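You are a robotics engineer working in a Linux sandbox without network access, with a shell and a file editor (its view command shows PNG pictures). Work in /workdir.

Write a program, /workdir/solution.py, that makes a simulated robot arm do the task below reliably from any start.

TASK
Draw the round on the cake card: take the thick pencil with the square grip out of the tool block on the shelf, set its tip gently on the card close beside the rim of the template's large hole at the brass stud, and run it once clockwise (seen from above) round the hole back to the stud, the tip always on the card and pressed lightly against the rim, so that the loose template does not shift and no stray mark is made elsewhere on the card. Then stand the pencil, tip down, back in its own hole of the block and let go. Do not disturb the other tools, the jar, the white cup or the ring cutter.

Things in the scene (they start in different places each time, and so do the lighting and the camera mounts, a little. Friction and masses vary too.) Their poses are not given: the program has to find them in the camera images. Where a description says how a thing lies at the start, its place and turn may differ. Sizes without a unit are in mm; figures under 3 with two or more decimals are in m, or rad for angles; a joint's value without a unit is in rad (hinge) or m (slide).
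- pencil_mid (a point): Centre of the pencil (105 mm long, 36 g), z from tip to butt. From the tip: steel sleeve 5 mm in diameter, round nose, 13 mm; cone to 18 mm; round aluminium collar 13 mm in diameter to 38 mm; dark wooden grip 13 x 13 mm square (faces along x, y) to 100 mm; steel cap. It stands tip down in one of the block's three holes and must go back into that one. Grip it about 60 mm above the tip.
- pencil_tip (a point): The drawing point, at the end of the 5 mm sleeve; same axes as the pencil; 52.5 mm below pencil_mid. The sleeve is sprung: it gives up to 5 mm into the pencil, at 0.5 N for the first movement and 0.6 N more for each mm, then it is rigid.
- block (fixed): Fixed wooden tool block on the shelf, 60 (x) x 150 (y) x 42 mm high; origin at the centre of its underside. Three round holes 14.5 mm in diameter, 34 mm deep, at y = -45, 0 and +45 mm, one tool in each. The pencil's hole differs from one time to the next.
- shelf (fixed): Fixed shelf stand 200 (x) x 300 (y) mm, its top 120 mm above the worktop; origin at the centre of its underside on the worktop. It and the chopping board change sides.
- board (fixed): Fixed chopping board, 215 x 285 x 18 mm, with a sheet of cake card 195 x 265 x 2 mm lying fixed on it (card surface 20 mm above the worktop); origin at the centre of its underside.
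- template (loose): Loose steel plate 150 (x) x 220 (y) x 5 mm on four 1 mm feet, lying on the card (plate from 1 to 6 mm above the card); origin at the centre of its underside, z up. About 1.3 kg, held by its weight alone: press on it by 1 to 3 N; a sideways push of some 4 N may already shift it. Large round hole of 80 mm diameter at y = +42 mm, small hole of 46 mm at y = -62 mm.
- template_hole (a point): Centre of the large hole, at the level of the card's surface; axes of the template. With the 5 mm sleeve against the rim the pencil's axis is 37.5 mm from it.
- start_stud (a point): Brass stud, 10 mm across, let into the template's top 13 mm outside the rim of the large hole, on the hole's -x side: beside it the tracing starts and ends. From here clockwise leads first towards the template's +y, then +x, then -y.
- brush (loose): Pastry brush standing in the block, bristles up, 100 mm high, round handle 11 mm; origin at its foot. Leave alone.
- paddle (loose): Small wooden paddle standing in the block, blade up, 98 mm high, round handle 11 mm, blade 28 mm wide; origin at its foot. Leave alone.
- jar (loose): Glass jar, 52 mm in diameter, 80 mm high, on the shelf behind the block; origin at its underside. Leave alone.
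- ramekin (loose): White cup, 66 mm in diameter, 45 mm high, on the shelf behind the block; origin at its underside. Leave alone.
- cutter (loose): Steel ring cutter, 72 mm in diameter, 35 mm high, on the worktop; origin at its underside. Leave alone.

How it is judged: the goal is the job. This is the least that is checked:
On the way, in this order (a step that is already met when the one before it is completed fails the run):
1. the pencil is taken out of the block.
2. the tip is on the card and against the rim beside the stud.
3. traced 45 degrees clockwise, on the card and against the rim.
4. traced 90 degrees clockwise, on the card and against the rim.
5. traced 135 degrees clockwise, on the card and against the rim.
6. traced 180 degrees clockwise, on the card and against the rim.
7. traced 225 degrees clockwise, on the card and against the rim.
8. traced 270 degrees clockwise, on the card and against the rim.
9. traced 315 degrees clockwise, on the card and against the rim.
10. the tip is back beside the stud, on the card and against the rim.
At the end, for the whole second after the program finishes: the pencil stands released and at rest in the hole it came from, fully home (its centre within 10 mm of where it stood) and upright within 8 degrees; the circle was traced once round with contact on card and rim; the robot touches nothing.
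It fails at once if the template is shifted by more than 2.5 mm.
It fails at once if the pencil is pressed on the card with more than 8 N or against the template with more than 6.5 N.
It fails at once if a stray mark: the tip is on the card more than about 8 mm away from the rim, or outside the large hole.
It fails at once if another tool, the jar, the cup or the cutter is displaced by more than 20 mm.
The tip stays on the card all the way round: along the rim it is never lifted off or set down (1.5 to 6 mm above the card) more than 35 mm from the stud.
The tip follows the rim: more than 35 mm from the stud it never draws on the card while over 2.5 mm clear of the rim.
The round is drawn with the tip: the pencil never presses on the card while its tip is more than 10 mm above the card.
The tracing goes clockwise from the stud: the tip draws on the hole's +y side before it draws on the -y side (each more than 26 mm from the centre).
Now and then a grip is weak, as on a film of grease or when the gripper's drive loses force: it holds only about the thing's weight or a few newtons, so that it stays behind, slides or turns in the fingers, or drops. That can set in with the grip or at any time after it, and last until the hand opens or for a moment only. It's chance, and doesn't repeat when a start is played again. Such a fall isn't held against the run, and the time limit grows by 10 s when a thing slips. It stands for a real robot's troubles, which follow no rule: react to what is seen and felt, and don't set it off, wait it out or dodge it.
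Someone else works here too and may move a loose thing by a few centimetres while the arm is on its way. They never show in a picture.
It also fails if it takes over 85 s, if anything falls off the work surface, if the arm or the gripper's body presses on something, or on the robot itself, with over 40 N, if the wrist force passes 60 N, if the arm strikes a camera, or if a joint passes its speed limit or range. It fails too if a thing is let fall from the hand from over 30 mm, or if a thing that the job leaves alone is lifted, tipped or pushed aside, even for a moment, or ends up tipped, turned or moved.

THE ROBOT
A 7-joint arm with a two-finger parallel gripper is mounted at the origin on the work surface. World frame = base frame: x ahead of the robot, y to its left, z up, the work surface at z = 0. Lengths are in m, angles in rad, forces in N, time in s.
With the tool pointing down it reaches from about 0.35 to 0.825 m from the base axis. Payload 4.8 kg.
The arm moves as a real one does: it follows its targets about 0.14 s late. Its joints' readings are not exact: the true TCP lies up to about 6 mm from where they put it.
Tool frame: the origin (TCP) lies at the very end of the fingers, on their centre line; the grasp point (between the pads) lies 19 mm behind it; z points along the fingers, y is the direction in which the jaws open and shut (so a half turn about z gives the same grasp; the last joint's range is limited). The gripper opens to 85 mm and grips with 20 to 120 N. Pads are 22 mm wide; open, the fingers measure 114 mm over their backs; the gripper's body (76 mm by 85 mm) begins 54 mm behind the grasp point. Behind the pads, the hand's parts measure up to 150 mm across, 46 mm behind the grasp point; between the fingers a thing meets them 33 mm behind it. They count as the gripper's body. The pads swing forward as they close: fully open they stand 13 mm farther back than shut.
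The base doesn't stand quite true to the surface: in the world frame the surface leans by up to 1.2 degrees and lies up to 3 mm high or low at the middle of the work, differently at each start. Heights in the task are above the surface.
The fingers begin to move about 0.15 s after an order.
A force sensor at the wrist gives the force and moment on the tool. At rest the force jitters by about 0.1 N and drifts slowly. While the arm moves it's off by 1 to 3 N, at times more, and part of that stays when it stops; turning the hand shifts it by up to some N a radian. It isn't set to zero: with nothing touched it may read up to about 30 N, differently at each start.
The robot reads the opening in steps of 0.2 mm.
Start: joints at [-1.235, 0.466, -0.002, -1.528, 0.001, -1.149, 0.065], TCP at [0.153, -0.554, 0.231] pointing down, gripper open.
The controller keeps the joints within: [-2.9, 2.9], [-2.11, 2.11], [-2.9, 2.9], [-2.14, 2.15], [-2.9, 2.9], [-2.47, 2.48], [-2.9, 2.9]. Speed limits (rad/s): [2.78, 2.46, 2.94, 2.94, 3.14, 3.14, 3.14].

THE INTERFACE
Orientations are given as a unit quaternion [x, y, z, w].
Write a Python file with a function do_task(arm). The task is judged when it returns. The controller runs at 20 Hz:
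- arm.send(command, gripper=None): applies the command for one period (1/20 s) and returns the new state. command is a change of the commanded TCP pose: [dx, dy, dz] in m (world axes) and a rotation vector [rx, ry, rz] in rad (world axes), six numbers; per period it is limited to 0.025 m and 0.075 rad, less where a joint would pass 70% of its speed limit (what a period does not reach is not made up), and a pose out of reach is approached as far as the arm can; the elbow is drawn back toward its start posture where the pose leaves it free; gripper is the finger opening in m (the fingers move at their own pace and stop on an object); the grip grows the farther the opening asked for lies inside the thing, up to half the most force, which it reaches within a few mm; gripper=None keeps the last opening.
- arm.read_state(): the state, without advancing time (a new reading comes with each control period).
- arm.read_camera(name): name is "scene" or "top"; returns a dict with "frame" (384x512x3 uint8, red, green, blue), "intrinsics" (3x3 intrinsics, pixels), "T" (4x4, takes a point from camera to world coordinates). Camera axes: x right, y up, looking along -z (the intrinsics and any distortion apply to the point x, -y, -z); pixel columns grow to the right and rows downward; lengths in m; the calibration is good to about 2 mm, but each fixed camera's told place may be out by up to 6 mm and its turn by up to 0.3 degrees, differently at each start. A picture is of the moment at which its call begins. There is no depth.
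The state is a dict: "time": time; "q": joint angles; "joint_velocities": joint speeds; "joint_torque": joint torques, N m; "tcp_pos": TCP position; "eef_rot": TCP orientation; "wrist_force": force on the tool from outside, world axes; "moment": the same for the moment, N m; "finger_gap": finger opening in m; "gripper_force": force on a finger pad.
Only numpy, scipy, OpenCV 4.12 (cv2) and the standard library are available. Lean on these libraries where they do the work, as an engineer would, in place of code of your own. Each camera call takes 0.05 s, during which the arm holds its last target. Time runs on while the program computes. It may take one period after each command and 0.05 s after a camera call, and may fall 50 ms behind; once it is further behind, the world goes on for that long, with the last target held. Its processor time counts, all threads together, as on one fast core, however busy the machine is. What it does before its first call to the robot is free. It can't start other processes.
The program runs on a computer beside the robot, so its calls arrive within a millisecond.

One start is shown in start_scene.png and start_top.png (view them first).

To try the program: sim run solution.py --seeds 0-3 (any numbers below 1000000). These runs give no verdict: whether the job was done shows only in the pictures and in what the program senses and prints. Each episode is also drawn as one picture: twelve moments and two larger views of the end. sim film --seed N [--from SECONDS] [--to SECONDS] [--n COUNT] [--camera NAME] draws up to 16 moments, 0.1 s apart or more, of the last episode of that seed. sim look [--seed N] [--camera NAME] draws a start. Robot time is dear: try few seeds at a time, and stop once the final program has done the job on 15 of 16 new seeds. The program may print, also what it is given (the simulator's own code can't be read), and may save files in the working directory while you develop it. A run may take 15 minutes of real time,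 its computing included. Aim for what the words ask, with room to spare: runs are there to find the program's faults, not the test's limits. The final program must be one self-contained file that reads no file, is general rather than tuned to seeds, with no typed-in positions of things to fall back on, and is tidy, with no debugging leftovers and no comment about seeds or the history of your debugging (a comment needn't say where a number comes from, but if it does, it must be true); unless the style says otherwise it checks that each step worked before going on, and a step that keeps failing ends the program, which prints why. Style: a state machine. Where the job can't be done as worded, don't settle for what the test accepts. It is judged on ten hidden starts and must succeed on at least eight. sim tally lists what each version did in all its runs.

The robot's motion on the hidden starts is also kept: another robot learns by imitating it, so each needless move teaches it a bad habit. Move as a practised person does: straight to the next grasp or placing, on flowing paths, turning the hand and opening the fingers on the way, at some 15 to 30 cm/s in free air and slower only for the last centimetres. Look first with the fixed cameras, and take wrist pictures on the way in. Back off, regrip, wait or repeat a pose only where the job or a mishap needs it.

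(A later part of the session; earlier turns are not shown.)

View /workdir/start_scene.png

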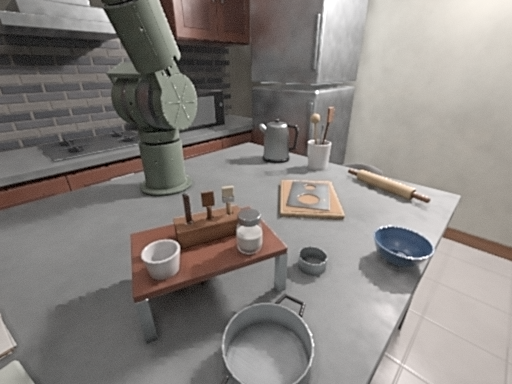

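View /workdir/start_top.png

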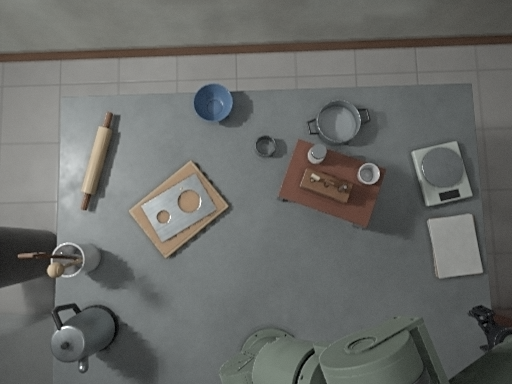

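```bash
cd /workdir && cat run.sh dev.py && wc -l p_*.py && cat p_head.py p_vision.py p_hand.py
```

```bash
cd /workdir && cat p_est.py p_mot.py
```

```bash
cd /workdir && cat p_main.py; cat tr.py; sim tally
```

```text
#!/bin/bash
# run.sh main.py seeds
cat p_head.py p_vision.py p_hand.py p_est.py p_mot.py $1 dev.py > build.py
sim run build.py --seeds $2 > last.log 2>&1; cat last.log
python3 - <<'P'
import re,os
t=open('last.log').read()
for blk in re.split(r'(?m)^(?=seed \d+:)',t):
    m=re.match(r'seed (\d+):.*?LOG (\d+)',blk,re.S)
    if m: os.rename(f'data/r{m[2]}.pkl',f'data/run{m[1]}.pkl')
P

import pickle as _pk
_L=dict(steps=[],pics=[],dbg=[]); _tag=['']; _now=[0]
def DBG(**k): _L['dbg'].append((_now[0],k))
def TRACE(r): _L['steps'].append(dict(r.state,cmd=r.pos.copy(),due=r.due_pos(),zero=r.zero.copy(),tag=_tag[0],trim=r.trim.copy(),dirn=r.direction.copy(),w=r.wrenches[-1]-r.zero))
class _Arm:
    def __init__(s,a): s.a=a
    def read_state(s): return s.a.read_state()
    def send(s,*a): st=s.a.send(*a); _now[0]=st['time']; return st
    def read_camera(s,n):
        st=s.a.read_state(); d=s.a.read_camera(n); _L['pics'].append((n,d,st,_tag[0])); return d
_do=do_task
def do_task(arm):
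    try: _do(_Arm(arm))
    finally:
        n='%08d'%int(abs(_L['pics'][0][1]['T'][0,3]*1e8)); _pk.dump(_L,open('data/r%s.pkl'%n,'wb')); print('LOG',n)
  226 p_est.py
  111 p_hand.py
   28 p_head.py
  413 p_main.py
  178 p_mot.py
  187 p_vision.py
 1143 total
"""Draw the round on the cake card with the thick pencil, then put the pencil back."""

import collections
import itertools

import cv2
import numpy as np
from scipy.ndimage import gaussian_filter1d
from scipy.optimize import least_squares, lsq_linear
from scipy.spatial.transform import Rotation

cv2.setNumThreads(1)

# Things, in m; heights are above the worktop.
WORK_CENTRE, WORK_SPAN = (0.55, 0.0), (0.25, 0.5)
SHELF_SIZE, SHELF_TOP, SHELF_THICKNESS = (0.2, 0.3), 0.12, 0.012
BLOCK_SIZE, BLOCK_TOP, SOCKET_FLOOR, SOCKET_YS = (0.06, 0.15), 0.162, 0.128, (-0.045, 0.0, 0.045)
TEMPLATE_SIZE, CARD, PLATE_MID, PLATE_TOP = (0.15, 0.22), 0.02, 0.023, 0.026
HOLE_RADIUS, HOLE_Y, SMALL_HOLE_RADIUS, SMALL_HOLE_Y = 0.04, 0.042, 0.023, -0.062
TRACE_RADIUS = 0.0375
PENCIL_LENGTH, PENCIL_WIDTH = 0.105, 0.013
SHAFT_END = 0.0395         # height above the tip at which the dark grip seems to end in a picture

GRIP_HEIGHT = 0.059        # finger ends above the tip; much lower and the butt meets the knuckles
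PAD_DEPTH = 0.019          # middle of the pads behind the TCP
HAND_MIDDLE = np.array([0, 0, -0.08])
UP = np.array([0.0, 0.0, 1.0])

# ---------------------------------------------------------------- pictures

class View:
    """One picture with its camera model and white-balanced colour channels."""

    def __init__(self, shot, name):
        self.name = name
        self.focal = np.diag(shot["intrinsics"])[:2]
        self.centre = shot["intrinsics"][:2, 2]
        self.pos = shot["T"][:3, 3]
        self.rot = shot["T"][:3, :3] * [1, -1, -1]
        self.frame = shot["frame"].astype(np.float32)
        worktop = np.mgrid[0.25:0.8:20j, -0.5:0.5:30j, 0:0:1j].reshape(3, -1).T
        grey = sample(self.frame, self.project(worktop)) + 1
        tint = np.median(grey / grey.mean(1, keepdims=True), 0)
        self.red, self.green, self.blue = (c / t for c, t in zip(cv2.split(self.frame), tint))

    def project(self, points):
        c = (np.asarray(points) - self.pos) @ self.rot
        return c[..., :2] / c[..., 2:] * self.focal + self.centre

    def pixel_jacobian(self, point):
        x, y, z = (point - self.pos) @ self.rot
        return self.focal[:, None] / z * np.array([[1, 0, -x / z], [0, 1, -y / z]]) @ self.rot.T

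    def warmth(self):
        return self.red - self.blue

    def hue(self):
        return np.degrees(np.arctan2(self.green - self.blue, self.red - self.green))


def sample(image, pixels):
    """Bilinear samples of an image at an array of (column, row) positions."""
    grid = np.float32(pixels).reshape(-1, pixels.shape[-2], 2)
    values = cv2.remap(image, grid, None, cv2.INTER_LINEAR, borderMode=cv2.BORDER_REPLICATE)
    return values.reshape(pixels.shape[:-1] + image.shape[2:])


def turned(points, yaw):
    return np.asarray(points, float) @ Rotation.from_euler("z", yaw).as_matrix().T


def placed(points, pose):
    """Points of a thing in world coordinates; pose is (x, y, yaw)."""
    return turned(points, pose[2]) + [pose[0], pose[1], 0]


def at_height(pose, height):
    return np.r_[pose[:2], height]


def heading(angle):
    return np.array([np.cos(angle), np.sin(angle), 0.0])


def box_distance(x, y, size):
    return np.maximum(abs(x) - size[0] / 2, abs(y) - size[1] / 2)


def search(view, mask, pattern, reach, height, centre, span, yaws, cell):
    """Pose (x, y, yaw) and score (1 is best) at which a flat pattern fits a colour mask.

    pattern(x, y) is +1 where the mask should be set, -1 where it should not, else 0.
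    """
    xs, ys = (c + np.arange(-s - reach, s + reach, cell) for c, s in zip(centre, span))
    plane = np.stack(np.meshgrid(xs, ys, [height], indexing="ij"), -1)[:, :, 0]
    evidence = sample(np.float32(mask) * 2 - 1, view.project(plane))
    n = int(reach / cell)
    x, y = np.mgrid[-n:n + 1, -n:n + 1] * cell
    best = (-1.0, None)
    for yaw in yaws:
        c, s = np.cos(yaw), np.sin(yaw)
        want = pattern(c * x + s * y, c * y - s * x)
        kernel = np.float32((want > 0) / (want > 0).sum() - (want < 0) / (want < 0).sum()) / 2
        _, score, _, (j, i) = cv2.minMaxLoc(cv2.matchTemplate(evidence, kernel, cv2.TM_CCORR))
        if score > best[0]:
            best = (score, np.array([xs[i + n], ys[j + n], yaw]))
    return best[1], best[0]


def rectangle_edge(size, height, spacing):
    """Points along a rectangle's sides (corners left out) and their outward normals."""
    points, normals = [], []
    for axis, sign in itertools.product((0, 1), (-1, 1)):
        normal, along = np.eye(3)[axis] * sign, np.eye(3)[1 - axis]
        half = size[1 - axis] / 2 - 0.012
        for s in np.linspace(-half, half, int(2 * half / spacing) + 1):
            points.append(normal * size[axis] / 2 + along * s + [0, 0, height])
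            normals.append(normal)
    return np.array(points), np.array(normals)


def fit_edges(view, channel, points, normals, pose, contrast, shrunk=False):
    """Refine a pose so that the channel falls off along the normals at the given points.

    With shrunk, the outline may look smaller all round, as a hole does by its wall and shadow.
    Returns the pose and the share of the points that lie on such an edge.
    """
    steps = np.arange(-4, 4.01, 0.5)
    for _ in range(3):
        world = placed(points, pose)
        at = view.project(world)
        along = view.project(world + 1e-3 * turned(np.cross([0, 0, 1], normals), pose[2])) - at
        across = along[:, ::-1] * [-1, 1] / np.linalg.norm(along, axis=1, keepdims=True)
        profile = sample(channel, at[:, None] + steps[:, None] * across[:, None])
        fall = profile[:, :-2] - profile[:, 2:]
        weight = np.maximum(fall - 0.6 * fall.max(1, keepdims=True), 0) + 1e-9
        offset = weight @ steps[1:-1] / weight.sum(1)
        seen = fall.max(1) > contrast
        if seen.sum() < 8:
            return pose, 0.0
        slope = np.stack([((view.project(placed(points, pose + d)) - at) * across).sum(1)
                          for d in 1e-3 * np.eye(3)], 1)
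        if shrunk:
            slope = np.c_[slope, across ** 2]
        fit = least_squares(lambda d: slope[seen] @ d - offset[seen], np.zeros(slope.shape[1]),
                            lambda d: slope[seen], loss="cauchy", f_scale=0.4, ftol=1e-3)
        pose = pose + 1e-3 * fit.x[:3]
    return pose, (abs(fit.fun) < 0.8).sum() / len(points)


def template_pattern(x, y):
    plate = box_distance(x, y + HOLE_Y, TEMPLATE_SIZE)
    hole = np.minimum(np.hypot(x, y) - HOLE_RADIUS,
                      np.hypot(x, y + HOLE_Y - SMALL_HOLE_Y) - SMALL_HOLE_RADIUS)
    return np.where(hole < 0, 1, np.where(plate < 0, -1, plate < 0.008))


def find_template(view, near=None):
    """Pose (x, y of the large hole, yaw) of the template, or None if it is not in sight."""
    warmth, hue = view.warmth(), view.hue()
    card = (warmth > 22) & (hue > 28) & (hue < 80)
    if near is None:
        where = WORK_CENTRE, WORK_SPAN, np.radians(np.arange(0, 360, 8))
    else:
        where = near[:2], (0.06, 0.06), near[2] + np.radians(np.arange(-24, 25, 8))
    pose, score = search(view, card, template_pattern, 0.18, PLATE_MID, *where, cell=0.005)
    ring = np.array([[np.cos(a), np.sin(a), 0] for a in np.radians(np.arange(0, 360, 10))])
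    points = np.vstack([ring * HOLE_RADIUS,
                        ring[::2] * SMALL_HOLE_RADIUS + [0, SMALL_HOLE_Y - HOLE_Y, 0]])
    pose, share = fit_edges(view, warmth, points + [0, 0, PLATE_MID],
                            np.vstack([ring, ring[::2]]), pose, contrast=3.5, shrunk=True)
    DBG(score=score, share=share)
    return pose if score > 0.5 and share > 0.7 else None


def fit_shelf(view, pose):
    points, normals = rectangle_edge(SHELF_SIZE, SHELF_TOP, 0.01)
    facing = ((view.pos - placed(points, pose)) * turned(normals, pose[2])).sum(1) > 0
    points[facing, 2] -= SHELF_THICKNESS
    pose, share = fit_edges(view, view.red - view.green, points, normals, pose, contrast=3)
    DBG(share=share)
    return pose if share > 0.4 else None


def find_shelf(view):
    def pattern(x, y):
        d = box_distance(x, y, SHELF_SIZE)
        return np.where(d < 0, d > -0.03, -1 * (d < 0.02))

    hue = view.hue()
    reddish = (view.warmth() > 14) & (hue > -10) & (hue < 28)
    pose, score = search(view, reddish, pattern, 0.21, SHELF_TOP, WORK_CENTRE, WORK_SPAN,
                         np.radians(np.arange(-90, 90, 4)), cell=0.006)
    DBG(score=score)
    return fit_shelf(view, pose) if score > 0.4 else None


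def find_block(view, shelf):
    def pattern(x, y):
        d = box_distance(x, y, BLOCK_SIZE)
        return np.where(d < 0, 1, -1 * (d < 0.012))

    edge, _ = rectangle_edge(np.subtract(SHELF_SIZE, 0.03), SHELF_TOP, 0.01)
    shelf_hue = np.radians(np.median(sample(view.hue(), view.project(placed(edge, shelf)))))
    # This mix of channels is zero on the shelf, lit or shaded, and positive on the block.
    wood = np.float32((view.green - view.blue) * np.cos(shelf_hue)
                      - (view.red - view.green) * np.sin(shelf_hue))
    pose, score = search(view, (wood > 4) & (view.warmth() > 14), pattern, 0.1, BLOCK_TOP, shelf[:2],
                         (0.1, 0.1), np.radians(np.arange(-90, 90, 4)), cell=0.003)
    points, normals = rectangle_edge(BLOCK_SIZE, BLOCK_TOP, 0.004)
    # Only edges whose side wall is hidden, or nearly so, show the top face's true outline.
    keep = ((view.pos - placed(points, pose)) * turned(normals, pose[2])).sum(1) < 0.03
    pose, share = fit_edges(view, wood, points[keep], normals[keep], pose, contrast=1.2)
    DBG(score=score, share=share)
    return pose if score > 0.4 and share > 0.5 else None


def find_socket(view, block):
    """The foot point of the pencil's hole: the tool whose top is neither cream nor wood-coloured."""
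    feet = placed([[0, y, SOCKET_FLOOR] for y in SOCKET_YS], block)
    patch = np.mgrid[-0.003:0.003:3j, -0.009:0.009:7j, 0.1:0.1:1j].reshape(3, -1).T
    brightness = sample(view.green, view.project(feet[:, None] + turned(patch, block[2]))).mean(1)
    shaft = np.outer(np.linspace(0.075, PENCIL_LENGTH, 7), [0, 0, 1])
    colour = sample(view.warmth(), view.project(feet[:, None] + shaft)).mean(1)
    pencil, paddle = sorted(np.argsort(brightness)[:2], key=lambda i: colour[i])
    DBG(pencil=pencil, ratio=colour[pencil] / colour[paddle], br=brightness.max() / np.median(brightness))
    return feet[pencil] if colour[pencil] < 0.85 * colour[paddle] else None


def cylinder(radius, z0, z1):
    return np.array([[radius * np.cos(a), radius * np.sin(a), z]
                     for a in np.arange(16) * np.pi / 8 for z in (z0, z1)])


def slab(half_width, *corners):
    """A plate across the tool's x axis with the given (y, z) outline."""
    return np.array([[x, y, z] for x in (-half_width, half_width) for y, z in corners])


def link(half_width, radius, *pivots):
    ring = radius * np.array([[np.cos(a), np.sin(a)] for a in np.arange(8) * np.pi / 4])
    return slab(half_width, *np.vstack([p + ring for p in pivots]))


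HP = {'iw': 12, 'ir': 6.0, 'dw': 9, 'dr': 3, 'cw': 11.5, 'cr': 5.5, 'fw': 6, 'fr': 1, 'pt': 11, 'R': 36.5, 'top': 170, 'low': 127, 'bw': 8, 'by': 36, 'bz': 96, 'palm': 77.0, 'ang': 4, 'neck': 20, 'nz': 122, 'pw': 9, 'pe': 4.5, 'fz': 10}


def hand_shape(gap):
    """Convex parts of the gripper in the tool frame at the given opening."""
    p = {k: v * 1e-3 for k, v in HP.items()}
    inner, outer = np.array([0.0132, -0.1017]), np.array([0.0306, -0.1077])
    swing = gap / 2 - 0.0057
    knuckle = inner + [swing, np.sqrt(0.0575 ** 2 - swing ** 2)]
    angle = np.arctan2(0.037, 0.044) - np.arcsin(swing / 0.0575) - p["ang"] * 10
    crank = outer + 0.0318 * np.array([np.cos(angle), np.sin(angle)])
    heel = knuckle + [0.018, -0.0065]
    y, z = gap / 2, knuckle[1]
    finger = [link(p["iw"], p["ir"], inner, knuckle),
              link(p["dw"], p["dr"], outer, crank),
              link(p["cw"], p["cr"], crank, heel),
              link(p["fw"], p["fr"], heel, knuckle, knuckle + [0.002, p["fz"]]),
              slab(p["pw"], (y, z + 0.007), (y + p["pt"], z + 0.007), (y + p["pe"], z + 0.0445), (y, z + 0.0445))]
    body = [cylinder(p["R"], -p["top"], -p["low"]),
            np.vstack([slab(p["neck"], (-0.03, -p["low"]), (0.03, -p["low"])), slab(p["bw"], (-0.035, -p["nz"]), (0.035, -p["nz"]))]),
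            slab(p["bw"], (-p["by"], -0.14), (p["by"], -0.14), (p["by"], -p["bz"]), (-p["by"], -p["bz"]), (0.02, -p["palm"]), (-0.02, -p["palm"]))]
    return [part - [0, 0, 0.0035] for part in body + finger + [part * [1, -1, 1] for part in finger]]


def silhouette(view, parts, corner, size):
    fine = np.zeros((size[1] * 4, size[0] * 4), np.uint8)
    for part in parts:
        outline = np.int32(np.round(((view.project(part) - corner) * 4 + 1.5) * 16))
        cv2.fillConvexPoly(fine, cv2.convexHull(outline), 255, cv2.LINE_8, 4)
    return cv2.resize(fine, tuple(size), interpolation=cv2.INTER_AREA) / np.float32(255)


def gradient(image):
    return np.dstack([cv2.Sobel(image, cv2.CV_32F, *order, scale=1 / 8) for order in ((1, 0), (0, 1))])


def edge_field(image):
    """The image's gradient, with weak and strong edges made to count much alike."""
    slope = gradient(image)
    return slope / (np.linalg.norm(slope, axis=2, keepdims=True) + np.float32(0.15))


def match_outline(view, empty, parts, reach, against_empty, unused=(), covered=()):
    """Pixel shift at which the outline of a dark shape fits best, and a score up to 1.

    empty is the same view without the shape. With against_empty, the outline of what has changed
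    counts as well as the dark edges; without it, only dark edges that are new count. The shape's
    outline within the unused parts, and the picture within the covered parts, are left out.
    """
    pixels = view.project(np.vstack(parts))
    corner = np.maximum(np.floor(pixels.min(0)) - 3, reach).astype(int)
    end = np.minimum(np.ceil(pixels.max(0)) + 4, np.array(view.red.shape[::-1]) - reach).astype(int)
    size = end - corner
    if size.min() < 8:
        return None, 0.0
    model = gradient(cv2.GaussianBlur(silhouette(view, parts, corner, size), None, 0.6))
    model *= 1 - silhouette(view, unused, corner, size)[..., None]
    window = np.s_[corner[1] - reach:end[1] + reach, corner[0] - reach:end[0] + reach]
    edges = edge_field(-np.log(view.red[window] + 25))
    change = np.linalg.norm(view.frame[window] - empty.frame[window], axis=2)
    if against_empty:
        edges = (edges + edge_field(change / np.maximum(cv2.dilate(change, np.ones((5, 5))), 43))) / 2
    else:
        edges *= np.clip(cv2.dilate(change, np.ones((3, 3))) / 20 - 0.6, 0, 1)[..., None]
    cover = silhouette(view, covered, corner - reach, size + 2 * reach)
    edges *= 1 - cv2.dilate(cover, np.ones((3, 3)))[..., None]
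    score = cv2.matchTemplate(edges, model, cv2.TM_CCORR) / max(np.linalg.norm(model, axis=2).sum(), 1)
    _, best, _, (j, i) = cv2.minMaxLoc(score)
    if min(i, j) == 0 or max(i, j) == 2 * reach:
        return None, 0.0
    before, after = score[[i, i - 1], [j - 1, j]], score[[i, i + 1], [j + 1, j]]
    return np.array([j, i]) - reach + (after - before) / (2 * (2 * best - before - after) + 1e-9), best


def match_shaft_end(view, empty, place, frame, reach, hand):
    """Find the lower end of the pencil's dark grip near a place; frame's z points to the tip."""
    half = PENCIL_WIDTH / 2
    shaft = slab(half, (-half, 0), (half, 0), (-half, -0.03), (half, -0.03)) @ frame.T + place
    across = np.cross(place - view.pos, frame[:, 2])
    across *= 0.03 / np.linalg.norm(across)
    upper = np.array([place + side * across - up * frame[:, 2] for side in (-1, 1) for up in (0.008, 0.08)])
    return match_outline(view, empty, [shaft], reach, False, unused=[upper], covered=hand)
```

```text


# ---------------------------------------------------------------- where things really are

JOINT_AXES = np.array([[0, 0, 1], [0, 1, 0], [0, 0, 1], [0, -1, 0], [0, 0, 1], [0, -1, 0], [0, 0, 1]])
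LINKS = np.array([[0, 0, 0.347], [0, 0.1096, 0], [0, 0, 0.4634], [0, -0.0832, 0],
                  [0, 0, 0.4012], [0, -0.0638, 0], [0, 0, 0.3656]])


def arm_jacobian(q, point):
    """Motion and turn of a point carried by the hand, per unit turn of each joint."""
    frame, origin, origins, axes = np.eye(3), np.zeros(3), [], []
    for axis, offset, turn in zip(JOINT_AXES, LINKS, Rotation.from_rotvec(JOINT_AXES * q[:, None]).as_matrix()):
        origins.append(origin)
        axes.append(frame @ axis)
        frame = frame @ turn
        origin = origin + frame @ offset
    return np.vstack([np.cross(axes, point - np.array(origins)).T, np.transpose(axes)])


def hand_frame(state):
    return Rotation.from_quat(state["eef_rot"]).as_matrix()


class Survey:
    """Kalman filter over the errors of the cameras, the joints, the worktop and the things.

    A point is a pair (nominal place, matrix): its true place is nominal + matrix @ errors.
    """

    SPREAD = {
        "top": [0.003] * 3 + [0.003] * 3,
        "scene": [0.003] * 3 + [0.003] * 3,
        "joints": [0.0025] * 7,
        "worktop": [0.002, 0.012, 0.012],
        "shelf": [0.03] * 2,
        "socket": [0.03] * 2,
        "hole": [0.03] * 2,
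        "pencil": [0.005, 0.0004, 0.01, 0.015],   # its shift along the tool's axes and its swing
    }

    def __init__(self):
        ends = np.cumsum([len(s) for s in self.SPREAD.values()])
        self.index = {name: slice(end - len(s), end) for (name, s), end in zip(self.SPREAD.items(), ends)}
        self.errors = np.zeros(ends[-1])
        self.cov = np.diag(np.concatenate(list(self.SPREAD.values())) ** 2)

    def forget(self, name):
        part = self.index[name]
        self.errors[part] = self.cov[part] = self.cov[:, part] = 0
        self.doubt(name, self.SPREAD[name])

    def doubt(self, name, spread):
        self.cov[self.index[name], self.index[name]] += np.diag(np.square(spread))

    def on_worktop(self, name, place):
        x, y, z = place
        matrix = np.zeros((3, len(self.errors)))
        matrix[:2, self.index[name]] = np.eye(2)
        matrix[:, self.index["worktop"]] = [[0, -z, 0], [0, 0, -z], [1, x - WORK_CENTRE[0], y - WORK_CENTRE[1]]]
        return np.array(place, float), matrix

    def on_hand(self, state, offset):
        place = state["tcp_pos"] + hand_frame(state) @ offset
        matrix = np.zeros((3, len(self.errors)))
        matrix[:, self.index["joints"]] = arm_jacobian(state["q"], place)[:3]
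        return place, matrix

    def in_fingers(self, height):
        """The point of the held pencil at this height above its tip, in the tool frame."""
        along = GRIP_HEIGHT - height
        matrix = np.zeros((3, len(self.errors)))
        matrix[:, self.index["pencil"]] = np.c_[np.eye(3), [along + PAD_DEPTH, 0, 0]]
        return np.array([0, 0, along]), matrix

    def on_pencil(self, state, height):
        offset, play = self.in_fingers(height)
        place, matrix = self.on_hand(state, offset)
        return place, matrix + hand_frame(state) @ play

    def as_seen(self, view, point):
        """The point as it lies for the camera's told pose."""
        place, matrix = point[0], point[1].copy()
        matrix[:, self.index[view.name]] -= np.c_[np.eye(3), np.cross(np.eye(3), place - view.pos).T]
        return place, matrix

    def place(self, point):
        return point[0] + point[1] @ self.errors

    def update(self, matrix, miss, noise, gate=4.0):
        """Take in that matrix @ errors is off by miss; refuse it if that is past belief."""
        spread = matrix @ self.cov @ matrix.T + np.diag(np.broadcast_to(noise, miss.shape) ** 2)
        DBG(miss=miss*(1 if np.max(noise)>.05 else 1e3), sig=np.sqrt(miss @ np.linalg.solve(spread, miss)))
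        if miss @ np.linalg.solve(spread, miss) > gate ** 2:
            return False
        gain = np.linalg.solve(spread, matrix @ self.cov).T
        self.errors += gain @ miss
        self.cov -= gain @ spread @ gain.T
        return True

    def saw(self, view, point, pixel, noise):
        point = self.as_seen(view, point)
        place = self.place(point)
        return self.update(view.pixel_jacobian(place) @ point[1], pixel - view.project(place), noise)

    def coincide(self, a, b, noise):
        return self.update(a[1] - b[1], self.place(b) - self.place(a), noise)


class Sight:
    """What the cameras have shown of the things, the hand and the held pencil."""

    def __init__(self, top, scene):
        self.survey = survey = Survey()
        self.empty = {"top": top, "scene": scene}
        self.template_seen, self.stray_sight, self.before_slip = {}, None, None
        self.shelf, self.template = find_shelf(top), find_template(top)
        self.block = None if self.shelf is None else find_block(top, self.shelf)
        self.socket = None if self.block is None else find_socket(top, self.block)
        self.complete = self.socket is not None and self.template is not None
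        if not self.complete:
            return
        shelf = survey.on_worktop("shelf", at_height(self.shelf, SHELF_TOP))
        survey.saw(top, shelf, top.project(shelf[0]), 0.25)
        mouth = survey.on_worktop("socket", at_height(self.socket, BLOCK_TOP))
        survey.saw(top, mouth, top.project(mouth[0]), NZ["mouth"])
        self.see_template(top)
        self.see_template(scene)
        pose = fit_shelf(scene, np.r_[survey.place(survey.as_seen(scene, shelf))[:2], self.shelf[2]])
        if pose is not None:
            survey.saw(scene, shelf, scene.project(at_height(pose, SHELF_TOP)), NZ["shelf"])

    def socket_point(self, height):
        return self.survey.on_worktop("socket", self.socket + height * UP)

    def hole_point(self, radius, height):
        """A point in the large hole, this far from its centre towards the stud."""
        place = at_height(self.template, CARD + height) - radius * heading(self.template[2])
        return self.survey.on_worktop("hole", place)

    def in_fingers(self, height):
        return self.survey.place(self.survey.in_fingers(height))

    def slip(self):
        """How far the tip has moved in the tool frame, and the pencil has swung, since the grip."""
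        if self.before_slip is None:
            return np.zeros(3), 0.0
        change = self.survey.errors - self.before_slip
        return self.survey.in_fingers(0.0)[1] @ change, change[self.survey.index["pencil"]][3]

    def pencil_stands(self, view):
        """Whether the pencil's place in the block looks as it did at the start."""
        foot = self.survey.place(self.survey.as_seen(view, self.socket_point(0.0)))
        across = np.cross(foot - view.pos, UP)
        strip = (foot + np.linspace(0.045, 0.095, 20)[:, None, None] * UP
                 + np.linspace(-0.013, 0.013, 13)[:, None] * across / np.linalg.norm(across))
        now, then = (np.log(sample(v.green, v.project(strip)) + 25).mean(0) for v in (view, self.empty[view.name]))
        DBG(stands=np.corrcoef(now, then)[0, 1])
        return np.corrcoef(now, then)[0, 1] > 0.6

    def see_template(self, view):
        """Take in a sight of the template, which someone may have moved."""
        pose = find_template(view, self.template)
        if pose is None:
            return
        before = self.template_seen.get(view.name)
        if before is not None:
            DBG(tmove=(pose - before) * [1e3, 1e3, 57], cam=view.name)
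            if np.linalg.norm(pose[:2] - before[:2]) < 0.005:
                return
            print("the template has been moved")
            self.template_seen.clear()
            self.survey.forget("hole")
        if not self.template_seen:
            self.template = pose
        self.template_seen[view.name] = pose
        self.survey.saw(view, self.survey.on_worktop("hole", at_height(self.template, PLATE_MID)),
                        view.project(at_height(pose, PLATE_MID)), NZ["hole"])

    def hand_parts(self, view, state):
        place = self.survey.place(self.survey.as_seen(view, self.survey.on_hand(state, HAND_MIDDLE)))
        frame = hand_frame(state)
        return place, [(part - HAND_MIDDLE) @ frame.T + place for part in hand_shape(state["finger_gap"])]

    def see_hand(self, view, state):
        place, parts = self.hand_parts(view, state)
        shift, score = match_outline(view, self.empty[view.name], parts, 7, True)
        DBG(cam=view.name, q=score)
        if score > 0.23:
            self.survey.saw(view, self.survey.on_hand(state, HAND_MIDDLE), view.project(place) + shift, NZ[view.name])

    def gripped(self, state):
        """Take in that the pencil, just gripped, stands on the floor of its hole."""
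        self.survey.forget("pencil")
        self.stray_sight = self.before_slip = None
        for height, noise in ((0.0, [0.001, 0.001, 0.0005]), (BLOCK_TOP - SOCKET_FLOOR, [0.0008, 0.0008, 1.0])):
            self.survey.coincide(self.survey.on_pencil(state, height), self.socket_point(height), noise)

    def see_pencil(self, view, state):
        """Take in a sight of the held pencil; True if it is seen to have slipped in the fingers."""
        survey, frame = self.survey, hand_frame(state)
        point = survey.on_pencil(state, SHAFT_END)
        place = survey.place(survey.as_seen(view, point))
        slope = view.pixel_jacobian(place)
        reach = int(0.028 * np.linalg.norm(slope[1]))
        shift, score = match_shaft_end(view, self.empty[view.name], place, frame, reach, self.hand_parts(view, state)[1])
        DBG(pen=score, sh=np.zeros(2) if shift is None else shift / np.linalg.norm(slope[1]) * 1e3)
        if score < NZ["pq"]:
            return False
        if survey.saw(view, point, view.project(place) + shift, NZ["pen"]):
            self.stray_sight = None
            return False
        earlier, self.stray_sight = self.stray_sight, shift / np.linalg.norm(slope[1])
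        if earlier is None or np.linalg.norm(earlier - self.stray_sight) > 0.004:
            return False
        self.slipped()
        survey.saw(view, point, view.project(place) + shift, NZ["pen"])
        return True

    def slipped(self):
        self.stray_sight = None
        if self.before_slip is None:
            self.before_slip = self.survey.errors.copy()
        self.survey.doubt("pencil", [0.002, 0.0, 0.012, 0.15])

NZ = dict(mouth=0.3, shelf=0.6, hole=0.25, top=0.3, scene=0.8, pen=0.6, pq=0.4)


# ---------------------------------------------------------------- motion

PERIOD, LAG = 0.05, 0.132
TRAVEL_SPEED, ACCELERATION = 0.28, 0.5
SENSOR_TO_TCP = 0.2
HAND_MOMENT = 1.0          # N m that the hand's weight would put on the sensor if held level
# A joint that reverses stands still until its servo has wound through the friction. FRICTION is
# the servo error (rad) that matches each joint's friction, WIND_TIME the servo's integral time.
FRICTION = np.array([3.7, 4.1, 3.1, 5.8, 4.9, 4.1, 0]) * 1e-3
WIND_TIME = 0.25
WIND_FORCE = 5.0           # with more force than this on the tool the servos stop winding
ELBOW_PULL = 0.52 * np.array([0, 1, 1, 1, 1, 1, 0])
# While drawing, joints 1-6 keep turning this way and at least this fast (rad/s).
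CREEP = np.array([-4.5, 6, 4.5, 6, 4.5, -4.5]) * 1e-3
MAX_ROLL = np.array([0.12, 0.12, 0.06])


class Robot:
    """Follows poses closely, by cancelling joint friction, and reads contact forces."""

    def __init__(self, arm):
        self.arm = arm
        self.state = arm.read_state()
        self.posture = self.state["q"].copy()
        self.pos = self.state["tcp_pos"].copy()
        self.rot = Rotation.from_quat(self.state["eef_rot"])
        self.sent_pos, self.sent_rot = self.pos, self.rot
        self.trail = collections.deque([(self.time, *self.pos)], 8)
        self.trim = np.zeros(3)
        self.direction, self.wound = np.zeros(7), np.zeros(7)
        self.wrenches = collections.deque(maxlen=8)
        self.zero, self.feeling = np.zeros(6), False
        self.record, self.bias_rot, self.bias_slope = [], self.rot, np.zeros((3, 6))

    @property
    def time(self):
        return self.state["time"]

    def freedom(self, point):
        """Jacobian at a point, the joint motion that leaves the hand still, and its speed."""
        q = self.state["q"]
        jacobian = arm_jacobian(q, point)
        free = np.linalg.svd(jacobian)[2][-1]
        return jacobian, free, free @ (ELBOW_PULL * (self.posture - q))

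    def step(self, pos=None, rot=None, gap=None, in_air=False):
        pos = self.pos if pos is None else np.array(pos)
        rot = self.rot if rot is None else rot
        jacobian, free, drift = self.freedom(self.state["tcp_pos"])
        twist = np.r_[pos - self.pos, (rot * self.rot.inv()).as_rotvec()]
        turn = np.linalg.pinv(jacobian) @ twist + free * drift * PERIOD
        self.direction = np.clip(self.direction + turn / 1e-4, -1, 1)
        kick = FRICTION * (self.direction - self.wound)
        kick[6] = np.clip(-(free @ kick) / free[6], -0.02, 0.02)
        if not self.loaded():
            self.wound += (self.direction - self.wound) * PERIOD / WIND_TIME
        kick = jacobian @ kick
        move = limited(pos + self.trim + kick[:3] - self.sent_pos, 0.0245)
        spin = limited((Rotation.from_rotvec(kick[3:]) * rot * self.sent_rot.inv()).as_rotvec(), 0.07)
        self.sent_pos, self.sent_rot = self.sent_pos + move, Rotation.from_rotvec(spin) * self.sent_rot
        self.pos, self.rot = pos, rot
        self.state = self.arm.send(np.r_[move, spin], gap)
        self.trail.append((self.time, *pos))
        weight = HAND_MOMENT * np.cross(hand_frame(self.state)[:, 2], -UP)
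        wrench = np.r_[self.state["wrist_force"], self.state["moment"] - weight]
        self.record.append((self.time, self.state["tcp_pos"], self.state["eef_rot"], wrench, in_air))
        turned_by = (Rotation.from_quat(self.state["eef_rot"]) * self.bias_rot.inv()).as_rotvec()
        self.wrenches.append(wrench - turned_by @ self.bias_slope)
        TRACE(self)

    def halt(self):
        (t0, *before), (t1, *last) = self.trail[-2], self.trail[-1]
        step = np.subtract(last, before) * PERIOD / (t1 - t0)
        for share in (0.8, 0.6, 0.4, 0.2, 0.0):
            self.step(self.pos + share * step)

    def loaded(self):
        return self.feeling and np.linalg.norm(self.wrenches[-1][:3] - self.zero[:3]) > WIND_FORCE

    def rolling_turn(self, point, velocity):
        """The least turn about a point, per period, that keeps joints 1-6 creeping one way."""
        jacobian, free, drift = self.freedom(point)
        inverse = np.linalg.pinv(jacobian)
        plain = (inverse[:, :3] @ velocity + free * drift)[:6]
        # Unknowns: the hand's turning speed, and by how much each joint outruns its creep.
        weight = np.array([30, 30, 10, 30, 3, 30]) * np.sign(CREEP)
        rows = np.block([[weight[:, None] * inverse[:6, 3:], -np.diag(abs(weight))],
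                         [np.diag([1, 1, 0.35]), np.zeros((3, 6))]])
        bounds = np.r_[-MAX_ROLL, np.zeros(6)], np.r_[MAX_ROLL, np.full(6, np.inf)]
        return lsq_linear(rows, np.r_[weight * (CREEP - plain), 0, 0, 0], bounds, "bvls").x[:3] * PERIOD

    def due_pos(self):
        """Where the hand should be by now, given how late it follows."""
        trail = np.array(self.trail)
        return np.array([np.interp(self.time - LAG, trail[:, 0], trail[:, k]) for k in (1, 2, 3)])

    def settle_trim(self, axes=np.eye(3)):
        """Take out the small offset that the commanded pose gathers on fast moves."""
        self.trim += 0.1 * axes @ limited(self.due_pos() - self.state["tcp_pos"], 0.0006)

    def learn_bias(self):
        """Fit how the sensor's zero shifts as the hand turns, from the readings taken in free air."""
        times, places, quats, wrenches, in_air = map(np.array, zip(*self.record))
        turns = Rotation.from_quat(quats)
        axes = turns.apply(UP)
        swing = np.gradient(np.gradient(places - 0.1 * axes, times, axis=0), times, axis=0)
        wrenches[:, 3:] += HAND_MOMENT * np.cross(axes, swing / 9.81)
        self.bias_rot = turns[-1]
        terms = np.c_[(turns * self.bias_rot.inv()).as_rotvec(), np.ones(len(times))][in_air]
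        for part, caution in ((np.s_[:3], 0.6), (np.s_[3:], 0.13)):
            normal = terms.T @ terms + np.diag([caution, caution, caution, 0]) ** 2
            self.bias_slope[:, part] = np.linalg.solve(normal, terms.T @ wrenches[in_air, part])[:3]

    def tare(self):
        self.zero, self.feeling = np.mean(self.wrenches, 0), True

    def force(self, reach, samples=2):
        """Force on a point this far beyond the TCP; its side part comes from the steadier moment."""
        recent = np.array(self.wrenches) - self.zero
        axis = hand_frame(self.state)[:, 2]
        side = np.cross(recent[-1, 3:], axis) / (SENSOR_TO_TCP + reach)
        return side + axis * (recent[-samples:, :3].mean(0) @ axis)

    def look(self, name):
        """A picture and the arm's state at that moment."""
        state = self.arm.read_state()
        return View(self.arm.read_camera(name), name), state


def limited(vector, length):
    return vector * min(1.0, length / (np.linalg.norm(vector) + 1e-12))


def smoothstep(u):
    u = np.clip(u, 0, 1)
    return u * u * (3 - 2 * u)


def pointing_down(yaw):
    """Hand pointing down, its jaws closing along the horizontal direction yaw."""
    return Rotation.from_euler("xz", [np.pi, yaw - np.pi / 2])


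class Route:
    """A timed path through corner points, each rounded off over its given length."""

    def __init__(self, corners, roundings, first=(0, 0), last=(0, 0), start_speed=0.0, end_speed=0.0):
        """first and last are (length, speed limit) of the careful stretches at the two ends."""
        corners = np.array(corners)
        u = np.linspace(0, 1, 30)[:, None]
        pieces = [corners[:1]]
        for before, corner, after, rounding in zip(corners, corners[1:], corners[2:], roundings):
            a = corner + limited((before - corner) * (0.5 if len(pieces) > 1 else 1), rounding[0])
            b = corner + limited((after - corner) * (0.5 if len(pieces) < len(roundings) else 1), rounding[1])
            pieces.append((1 - u) ** 2 * a + 2 * u * (1 - u) * corner + u ** 2 * b)
        line = np.vstack(pieces + [corners[-1:]])
        along = np.r_[0, np.cumsum(np.linalg.norm(np.diff(line, axis=0), axis=1) + 1e-9)]
        s, ds = np.linspace(0, along[-1], 400, retstep=True)
        self.points = np.stack([np.interp(s, along, line[:, k]) for k in range(3)], 1)
        tangent = np.gradient(gaussian_filter1d(self.points, 2, axis=0, mode="nearest"), axis=0)
        tangent /= np.linalg.norm(tangent, axis=1, keepdims=True) + 1e-12
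        bend = np.linalg.norm(np.gradient(tangent, ds, axis=0), axis=1)
        cap = np.minimum(TRAVEL_SPEED, np.sqrt(0.8 / (bend + 1e-6)))
        cap[s < first[0]] = np.minimum(cap[s < first[0]], first[1])
        cap[s > s[-1] - last[0]] = np.minimum(cap[s > s[-1] - last[0]], last[1])
        cap[0], cap[-1] = start_speed, end_speed
        rise = 2 * ACCELERATION * s
        squared = np.minimum(np.minimum.accumulate(cap ** 2 - rise) + rise,
                             np.minimum.accumulate((cap ** 2 + rise)[::-1])[::-1] - rise)
        speed = np.sqrt(np.maximum(squared, 0))
        self.times = np.r_[0, np.cumsum(2 * ds / (speed[1:] + speed[:-1]))]
        self.duration = self.times[-1]
        self.free_from = np.interp(first[0], s, self.times)

    def at(self, time):
        return np.array([np.interp(time, self.times, self.points[:, k]) for k in range(3)])
```

```text


# ---------------------------------------------------------------- the job

OPEN_GAP = 0.036
FIRM_GRIP = 30.0           # N on a pad
CARRY_HEIGHT = 0.25        # of the tip, clear of the other tools
HOVER = 0.014              # of the tip above the card, where the feeling starts
CLEARANCE = 0.0018         # between sleeve and rim on the way down
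RIM_FORCE, RIM_STIFFNESS = 1.9, 5500.0
CARD_FORCE, SLEEVE_PRELOAD, SLEEVE_RATE = 1.7, 0.5, 600.0
TRACE_SPEED = 0.024
START_LEAN = np.radians([-4.5, -8.5])   # sideways and outwards; the stroke turns it about twice this far
WRIST_TO_TIP, WRIST_RANGE = 0.425, (0.46, 0.65)
MAX_LEAN = np.radians(28)
MAX_TRIES = 4


class Failure(Exception):
    """The job cannot go on."""


class Slipped(Exception):
    """The pencil is in the fingers, but not held as it was."""


class Dropped(Exception):
    """The fingers are empty."""


class Job:
    """The state machine: each state is a method that returns the next state."""

    def __init__(self, arm):
        self.robot = Robot(arm)
        self.drawn = False

    def run(self):
        state, tries = self.look, collections.Counter()
        while state:
            _tag[0] = state.__name__
            tries[state] += 1
            if tries[state] > MAX_TRIES:
                raise Failure(f"the step '{state.__name__}' keeps failing")
            try:
                state = state()
            except Slipped as why:
                print(f"{state.__name__}: {why}; taking the pencil back for a new grip")
                state = self.break_off
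            except Dropped:
                print(f"{state.__name__}: the pencil has left the fingers")
                state = self.look_for_pencil

    # ---- helpers

    def tcp_for(self, point, offset, rot):
        """The TCP reading at which a point of the tool frame is truly at a surveyed point."""
        state, survey = self.robot.state, self.sight.survey
        now = survey.place(survey.on_hand(state, np.zeros(3)))
        return state["tcp_pos"] + survey.place(point) - now - rot.apply(offset)

    def check_held(self):
        if self.robot.state["finger_gap"] < PENCIL_WIDTH - 0.005:
            raise Dropped

    def check_firm(self):
        self.check_held()
        if self.robot.state["gripper_force"] < FIRM_GRIP:
            raise Slipped("the grip has lost its force")

    def travel(self, route, goal, gap=None, watch=None, check=None, lean=(0.0, 0.7)):
        """Follow a route whose end keeps to the pose goal(); watch(time left) may offer a look.

        The hand spins in the first part of the free stretch, and leans within the shares lean of it.
        """
        robot = self.robot
        start_rot = robot.rot
        shift, clock, last = np.zeros(3), 0.0, robot.arm.read_state()["time"] - PERIOD
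        for count in itertools.count(1):
            now, left = robot.arm.read_state()["time"], route.duration - clock
            pos, rot = goal()
            miss = pos - route.points[-1] - shift
            if clock >= route.free_from:
                shift += limited(0.3 * miss, 0.003)
            pace = np.clip(2 - np.linalg.norm(miss) / 0.005, 0, 1) if route.free_from <= clock and left < 1 else 1
            clock, last = clock + pace * min(now - last, 2 * PERIOD), now
            look = watch and count % 3 == 0 and watch(left)
            part = (clock - route.free_from) / (route.duration - route.free_from)
            share = smoothstep([(part - lean[0]) / (lean[1] - lean[0])] * 2 + [part / 0.7])
            rot = Rotation.from_rotvec((rot * start_rot.inv()).as_rotvec() * share) * start_rot
            rot = Rotation.from_rotvec(limited((rot * robot.rot.inv()).as_rotvec(), 0.05)) * robot.rot
            # A picture holds the target for a period, so the step before it goes half a period ahead.
            robot.step(route.at(clock + (PERIOD / 2 if look else 0)) + shift, rot, gap, in_air=part > 0.1)
            if left < 0.4:
                robot.settle_trim()
            if check:
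                check()
            if look:
                look()
            if clock >= route.duration:
                return

    def shelf_exit(self, start, end):
        """The first point on the line from start to end that is well clear of the shelf."""
        line = np.linspace(start, end, 50)
        local = turned(line - at_height(self.sight.shelf, 0), -self.sight.shelf[2])
        clear = box_distance(local[:, 0], local[:, 1], SHELF_SIZE) > 0.05
        return line[np.argmax(clear)] if clear.any() else None

    def tip_target(self):
        return self.robot.pos + self.robot.rot.apply(self.tip)

    def tip_reading(self):
        return self.robot.state["tcp_pos"] + hand_frame(self.robot.state) @ self.tip

    def tip_force(self, samples=3):
        return self.robot.force(self.tip[2], samples)

    def move_tip(self, place):
        """Move the tip, leaning the hand on just so far that no joint stops or turns back."""
        robot = self.robot
        self.velocity = (place - self.tip_target()) / PERIOD
        rot = Rotation.from_rotvec(robot.rolling_turn(self.tip_reading(), self.velocity)) * robot.rot
        if -rot.apply(UP)[2] < np.cos(MAX_LEAN):
            raise Slipped("the stroke makes no headway")
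        robot.step(place - rot.apply(self.tip), rot)
        self.check_held()

    def glide_tip(self, velocity):
        self.move_tip(self.tip_target() + (self.velocity + velocity) / 2 * PERIOD)

    def press_speed(self):
        """Vertical speed that eases the tip towards the drawing force."""
        self.press_level += np.clip(self.tip_force()[2] - CARD_FORCE, -1.5, 1.5) / SLEEVE_RATE * 0.025
        return np.clip(3 * (self.press_level - self.tip_target()[2]), -0.003, 0.003)

    # ---- states

    def look(self):
        self.sight = Sight(self.robot.look("top")[0], self.robot.look("scene")[0])
        if not self.sight.complete:
            print("the pencil or the template was not found")
            return self.look
        # Of the two equal grasps, take the one that leaves the last joint well within its range.
        bearing = np.arctan2(self.sight.socket[1], self.sight.socket[0])
        skew = (self.sight.block[2] - bearing + 1.15) % np.pi - 1.15
        self.upright, self.half_turn = pointing_down(bearing + skew), np.pi * round(skew / np.pi)
        return self.reach

    def reach(self):
        """Bring the open fingers down round the pencil, watching the hand on the way."""
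        robot, sight = self.robot, self.sight
        cameras = itertools.cycle(("top", "scene"))

        def goal():
            return self.tcp_for(sight.socket_point(GRIP_HEIGHT), np.zeros(3), self.upright), self.upright

        def look():
            name = next(cameras)
            sight.see_hand(*robot.look(name if robot.pos[1] > -0.05 else "scene"))

        end = goal()[0]
        if np.linalg.norm((end - robot.pos)[:2]) < 0.015:
            self.travel(Route([robot.pos, end], [], last=(0.055, 0.06)), goal, OPEN_GAP)
            return self.grasp
        above = end + 0.1 * UP
        middle = at_height((robot.pos + above) / 2, above[2])
        middle[:2] *= max(1.0, 0.47 / np.linalg.norm(middle[:2]))
        route = Route([robot.pos, middle, above, end], [(0.3, 0.3), (0.06, 0.035)], last=(0.055, 0.06))
        self.travel(route, goal, OPEN_GAP, lambda left: 0.5 < left < 2.6 and look)
        return self.grasp

    def grasp(self):
        """Close slowly, giving way sideways so that both pads meet the pencil where it stands."""
        robot = self.robot
        jaw = self.upright.apply([0, 1, 0])
        gap = PENCIL_WIDTH + 0.009
        robot.step(gap=gap)
        self.sight.see_template(robot.look("top")[0])
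        for count in range(70):
            if count == 6:
                robot.tare()
            push = robot.force(0.0) @ jaw if count >= 6 else 0.0
            if count >= 3 and abs(push) < 2:
                gap = max(gap - (0.0005 if robot.state["gripper_force"] < 10 else 0.004), 0)
            give = np.sign(push) * np.clip((abs(push) - 0.5) * 1.5e-4, 0, 2e-4)
            robot.step(robot.pos + jaw * give, gap=gap)
            if gap == 0 and robot.state["gripper_force"] > 1.5 * FIRM_GRIP and abs(push) < 3:
                break
        if abs(robot.state["finger_gap"] - PENCIL_WIDTH) > 0.002 or robot.state["gripper_force"] < FIRM_GRIP:
            print("grasp: the pencil is not held firmly by its flats")
            return self.release
        self.home = robot.state["tcp_pos"].copy()
        self.sight.gripped(robot.state)
        return self.carry

    def drawing_start(self):
        """The pose from which the tip is lowered beside the stud, leaning back for the stroke."""
        stud = self.sight.hole_point(TRACE_RADIUS, 0.0)[0][:2]
        reach, bearing = np.linalg.norm(stud), np.arctan2(stud[1], stud[0])
        # The wrist moves outwards all through the stroke, and must stay within the elbow's range.
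        pitch = (np.clip(reach + WRIST_TO_TIP * START_LEAN[1], *WRIST_RANGE) - reach) / WRIST_TO_TIP
        rot = Rotation.from_rotvec(turned([START_LEAN[0], pitch, 0], bearing)) * pointing_down(bearing + self.half_turn)
        spot = self.sight.hole_point(TRACE_RADIUS - CLEARANCE, HOVER)
        return self.tcp_for(spot, self.sight.in_fingers(0.0), rot), rot

    def carry(self):
        """Draw the pencil out and take it to the stud, watching it and the template."""
        robot, sight = self.robot, self.sight
        cameras = itertools.cycle(("top", "scene"))

        def look():
            hidden = robot.pos[1] < -0.05 and sight.template[1] < 0
            view, state = robot.look("scene" if hidden else next(cameras))
            sight.see_hand(view, state)
            sight.see_template(view)
            away = np.linalg.norm((state["tcp_pos"] - self.home)[:2]) > 0.06
            if view.name == "scene" and away and sight.see_pencil(view, state):
                raise Slipped("the pencil has moved in the fingers")

        end = self.drawing_start()[0]
        high = at_height(robot.pos, self.home[2] + CARRY_HEIGHT - SOCKET_FLOOR)
        route = Route([robot.pos, high, self.shelf_exit(high, at_height(end, high[2])), end + 0.07 * UP, end],
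                      [(0.03, 0.08), (0.1, 0.1), (0.1, 0.04)],
                      first=(0.045, 0.07), last=(0.02, 0.035), end_speed=0.01)
        self.travel(route, self.drawing_start, check=self.check_firm, lean=(0.4, 0.92),
                    watch=lambda left: 0.2 < left < route.duration - 1.0 and look)
        return self.touch_down

    def touch_down(self):
        """Lower the tip until the card presses the sleeve in, giving way to the rim."""
        robot = self.robot
        robot.learn_bias()
        self.tip = self.sight.in_fingers(0.0)
        self.stud_angle = self.sight.template[2] + np.pi
        out = heading(self.stud_angle)
        self.aimed = self.tip_target() - HOVER * UP
        self.velocity = -0.01 * UP
        for count in itertools.count():
            height = self.tip_target()[2] - self.aimed[2]
            if height < -0.011:
                raise Slipped("the card was not felt")
            if count == 8:
                robot.tare()
            force = self.tip_force() if count >= 8 else np.zeros(3)
            if force[2] > 0.8:
                self.press_level = self.tip_reading()[2] - (CARD_FORCE - force[2]) / SLEEVE_RATE + 0.0003
                print("card err %.1f" % ((self.press_level + .002 - self.aimed[2]) * 1e3))
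                return self.find_rim
            robot.settle_trim()
            self.glide_tip(-UP * np.interp(height, (0.002, 0.008), (0.0055, 0.01))
                           - out * np.clip((-force @ out - 0.5) * 0.003, 0, 0.006))
            self.check_firm()

    def find_rim(self):
        """Slide outwards until the push back is more than the card's friction."""
        out = heading(self.stud_angle)
        while (self.tip_target() - self.aimed) @ out < CLEARANCE + 0.005:
            force = self.tip_force(4)
            if -force @ out > 0.5 + 0.5 * max(force[2], 1.0):
                print("rim err %.1f" % (((self.tip_reading() - self.aimed) @ out - CLEARANCE) * 1e3))
                return self.trace
            self.glide_tip(0.002 * out + self.press_speed() * UP)
            self.check_firm()
        raise Slipped("the rim was not felt")

    def trace(self):
        """Run round the rim, refining the circle from the force with a small Kalman filter."""
        robot = self.robot
        angle, speed = self.stud_angle, 0.0
        out = heading(angle)
        squeeze = RIM_FORCE / RIM_STIFFNESS
        circle = np.r_[(self.tip_target() - (TRACE_RADIUS + squeeze) * out)[:2], TRACE_RADIUS]
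        first, level = circle.copy(), self.press_level
        along = np.r_[-out[1], out[0], 0]
        cov = 0.0012 ** 2 * np.outer(along, along) + 1e-4 ** 2 * np.eye(3)
        while (done := self.stud_angle - angle) < 2 * np.pi + np.radians(4):
            offset = (robot.due_pos() + self.tip_reading() - robot.state["tcp_pos"])[:2] - circle[:2]
            out = np.r_[offset / np.linalg.norm(offset), 0]
            force = self.tip_force()
            push = -force @ out
            row = np.r_[out[:2], 1]
            cov = cov + np.diag([6e-5, 6e-5, 3e-5]) ** 2
            gain = cov @ row / (row @ cov @ row + 2e-4 ** 2)
            circle = circle + gain * (np.linalg.norm(offset) - push / RIM_STIFFNESS - circle[2])
            cov = cov - np.outer(gain, row @ cov)
            if np.linalg.norm(circle - first) > 0.008 or abs(self.press_level - level) > 0.008:
                raise Slipped("the pencil gives way in the fingers")
            in_touch = push > 0.4 and force[2] > 0.4
            wanted = min(TRACE_SPEED, 0.007 + 0.04 * done) if in_touch else 0.003
            speed += np.clip(wanted - speed, -0.08 * PERIOD, 0.025 * PERIOD)
            angle -= speed * PERIOD / TRACE_RADIUS
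            height = self.tip_target()[2] + self.press_speed() * PERIOD
            DBG(push=push, press=force[2], circle=(circle - first) * 1e3, deg=np.degrees(done), lev=(self.press_level - level) * 1e3)
            self.move_tip(at_height(circle, height) + (circle[2] + squeeze) * heading(angle))
        print("centre err along %.1f" % ((circle - first) @ along * 1e3), (circle - first) * 1e3)
        self.drawn = True
        for k in range(1, 7):
            self.glide_tip(speed * (1 - k / 6) * heading(angle - np.pi / 2) - 0.008 * heading(angle) + 0.004 * k * UP)
        return self.carry_back

    def break_off(self):
        self.robot.halt()
        if self.sight.before_slip is None:
            self.sight.slipped()
        return self.carry_back

    def seated_pose(self):
        """The pose of the grip, changed by as much as the pencil has slipped since."""
        shift, swing = self.sight.slip()
        tip = self.sight.in_fingers(0.0)
        rot = self.upright * Rotation.from_euler("y", -np.clip(swing, -0.25, 0.25))
        return self.home + self.upright.apply(tip - shift) - rot.apply(tip), rot

    def carry_back(self):
        """Bring the tip to the mouth of its hole, watching how the pencil sits in the fingers."""
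        robot, sight = self.robot, self.sight
        depth = BLOCK_TOP - SOCKET_FLOOR

        def goal():
            pos, rot = self.seated_pose()
            return pos + (depth + 0.008) * UP, rot

        def look():
            view, state = robot.look("scene")
            if sight.see_pencil(view, state):
                print("carry_back: the pencil has moved in the fingers", sight.slip())

        end = goal()[0]
        if np.linalg.norm((robot.pos - self.home)[:2]) < 0.01:
            if robot.pos[2] < end[2]:
                return self.insert
            route = Route([robot.pos, end], [], last=(0.015, 0.04), end_speed=0.035)
        else:
            high = at_height(end, self.seated_pose()[0][2] + CARRY_HEIGHT - SOCKET_FLOOR)
            edge = self.shelf_exit(high, at_height(robot.pos, high[2]))
            if edge is None or robot.pos[2] > high[2] - 0.08:
                way, roundings = [at_height(robot.pos, high[2]), high], [(0.01, 0.02), (0.08, 0.03)]
            else:
                way, roundings = [robot.pos + 0.07 * UP, edge, high], [(0.045, 0.1), (0.1, 0.1), (0.08, 0.03)]
            route = Route([robot.pos, *way, end], roundings, first=(0.01, TRAVEL_SPEED),
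                          last=(0.015, 0.04), start_speed=0.02, end_speed=0.035)
        self.travel(route, goal, check=self.check_held, watch=lambda left: 1.0 < left < route.duration - 0.6 and look)
        return self.insert

    def insert(self):
        """Lower the pencil into its hole, giving way sideways, until the tip stands on the floor."""
        robot = self.robot
        floor = self.seated_pose()[0][2]
        if robot.pos[2] > floor + BLOCK_TOP - SOCKET_FLOOR:
            robot.tare()
        while (height := robot.pos[2] - floor) > -0.008:
            force = robot.force(0.035, 3)
            side = force * [1, 1, 0]
            push = np.linalg.norm(side)
            if height < 0.01 and force[2] > (1.1 if height < 0.004 else 2.5) + 0.5 * push:
                print("seated %.1f" % (height * 1e3), force, (robot.pos - self.home) * 1e3)
                break
            if force[2] > 5 + push:
                print("insert: the pencil has missed its hole")
                return self.back_off
            speed = np.clip(height * 3, 0.008, 0.035) * np.clip(2 - push / 3, 0.1, 1)
            robot.step(robot.pos - UP * speed * PERIOD + limited(side, min(max(push - 1, 0) * 6e-5, 3e-4)))
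            if robot.state["finger_gap"] < PENCIL_WIDTH - 0.005:
                break
        return self.release

    def back_off(self):
        """Lift the pencil clear of the block and look again at how it sits in the fingers."""
        robot = self.robot
        pose = robot.pos + 0.09 * UP, robot.rot
        self.travel(Route([robot.pos, pose[0]], []), lambda: pose, check=self.check_held)
        self.sight.slipped()
        for _ in range(3):
            robot.step()
            self.sight.see_pencil(*robot.look("scene"))
        return self.carry_back

    def release(self):
        robot = self.robot
        for _ in range(20):
            robot.step(gap=OPEN_GAP)
            if robot.state["finger_gap"] > OPEN_GAP - 0.008:
                return self.withdraw if self.drawn else self.reach
        print("release: the fingers have not opened")
        return self.release

    def withdraw(self):
        robot = self.robot
        pose = at_height(robot.pos, self.home[2] + 0.08), robot.rot
        self.travel(Route([robot.pos, pose[0]], [], first=(0.03, 0.1)), lambda: pose)
        for _ in range(3):
            robot.step()
        if not self.sight.pencil_stands(robot.look("scene")[0]):
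            raise Failure("the pencil is not seen standing in its hole")
        print("the round is drawn and the pencil is back in its hole")
        return None

    def look_for_pencil(self):
        """After a loss: go on if the pencil has stayed in, or fallen back into, its hole."""
        robot = self.robot
        over_hole = np.linalg.norm((robot.state["tcp_pos"] - self.home)[:2]) < 0.005
        robot.halt()
        if over_hole or self.sight.pencil_stands(robot.look("scene")[0]):
            return self.release
        raise Failure("the pencil has fallen and no longer stands in the block")


def do_task(arm):
    try:
        Job(arm).run()
    except Failure as why:
        print("giving up:", why)
import pickle,numpy as np,sys,cv2
from plot import plot
from scipy.spatial.transform import Rotation as Rot
ims=[]
for n in sys.argv[1:]:
    L=pickle.load(open(f'data/run{n}.pkl','rb')); S=[s for s in L['steps'] if s['tag'] in('touch_down','find_rim','trace')]
    if not S: continue
    t1=S[-1]['time']; S=[s for s in L['steps'] if S[0]['time']+.45<s['time']<t1+.9]; g=lambda k:np.array([l[k] for l in S])
    t=g('time');z=g('zero');M=g('w')[:,3:];F=g('w')[:,:3]
    D=[(x,k) for x,k in L['dbg'] if 'push' in k]
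    if not D: continue
    td=np.array([x for x,k in D]); push=np.array([k['push'] for x,k in D]); pr=np.array([k['press'] for x,k in D])
    lat=np.hypot(M[:,0],M[:,1])/.258
    tilt=np.degrees(np.arccos(-Rot.from_quat(g('eef_rot')).apply([0,0,1])[:,2]))
    print(n,'push min/5/50/95/max',np.percentile(push,[0,5,50,95,100]).round(2),'press',np.percentile(pr,[0,50,100]).round(2),'latmax',lat.max().round(2),'tilt',tilt[[0,-15]].round(1),'yaw',np.degrees((Rot.from_quat(S[-15]['eef_rot'])*Rot.from_quat(S[0]['eef_rot']).inv()).as_rotvec()[2]).round(),'q',g('q')[0].round(2),'minqd',((np.gradient(g('q'),t,axis=0)[g('tag')=='trace'][:,:6]*[-1,1,1,1,1,-1]).min(0)*1e3).round(1))
    plot(t,[(n+' push,Fz,|lat|',np.c_[np.interp(t,td,push,0,0),F[:,2],lat])],'pics/p.png',H=230); ims.append(cv2.imread('pics/p.png'))
cv2.imwrite('pics/p.png',np.vstack(ims))
version 1, grab.py: 2 runs, on seeds 0-1; peak wrist force 0 N, highest fall 0 mm, largest shift of a thing to be left alone 0 mm
version 2, grab.py: 16 runs, on seeds 0-15; peak wrist force 0 N, highest fall 0 mm, largest shift of a thing to be left alone 0 mm
version 3, ex1.py: 1 runs, on seeds 0; peak wrist force 1 N, highest fall 0 mm, largest shift of a thing to be left alone 0 mm
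version 4, build.py: 1 runs, on seeds 0; peak wrist force 10 N, highest fall 0 mm, largest shift of a thing to be left alone 627 mm
version 5, build.py: 3 runs, on seeds 0-2; peak wrist force 8 N, highest fall 1 mm, largest shift of a thing to be left alone 14 mm
version 6, build.py: 1 runs, on seeds 3; peak wrist force 1 N, highest fall 0 mm, largest shift of a thing to be left alone 0 mm
version 7, build.py: 4 runs, on seeds 1-4; peak wrist force 16 N, highest fall 2 mm, largest shift of a thing to be left alone 6 mm
version 8, build.py: 6 runs, on seeds 5-10; peak wrist force 17 N, highest fall 2 mm, largest shift of a thing to be left alone 538 mm
version 9, build.py: 5 runs, on seeds 8,11-14; peak wrist force 15 N, highest fall 1 mm, largest shift of a thing to be left alone 4 mm
The program as it stands hasn't run.
```

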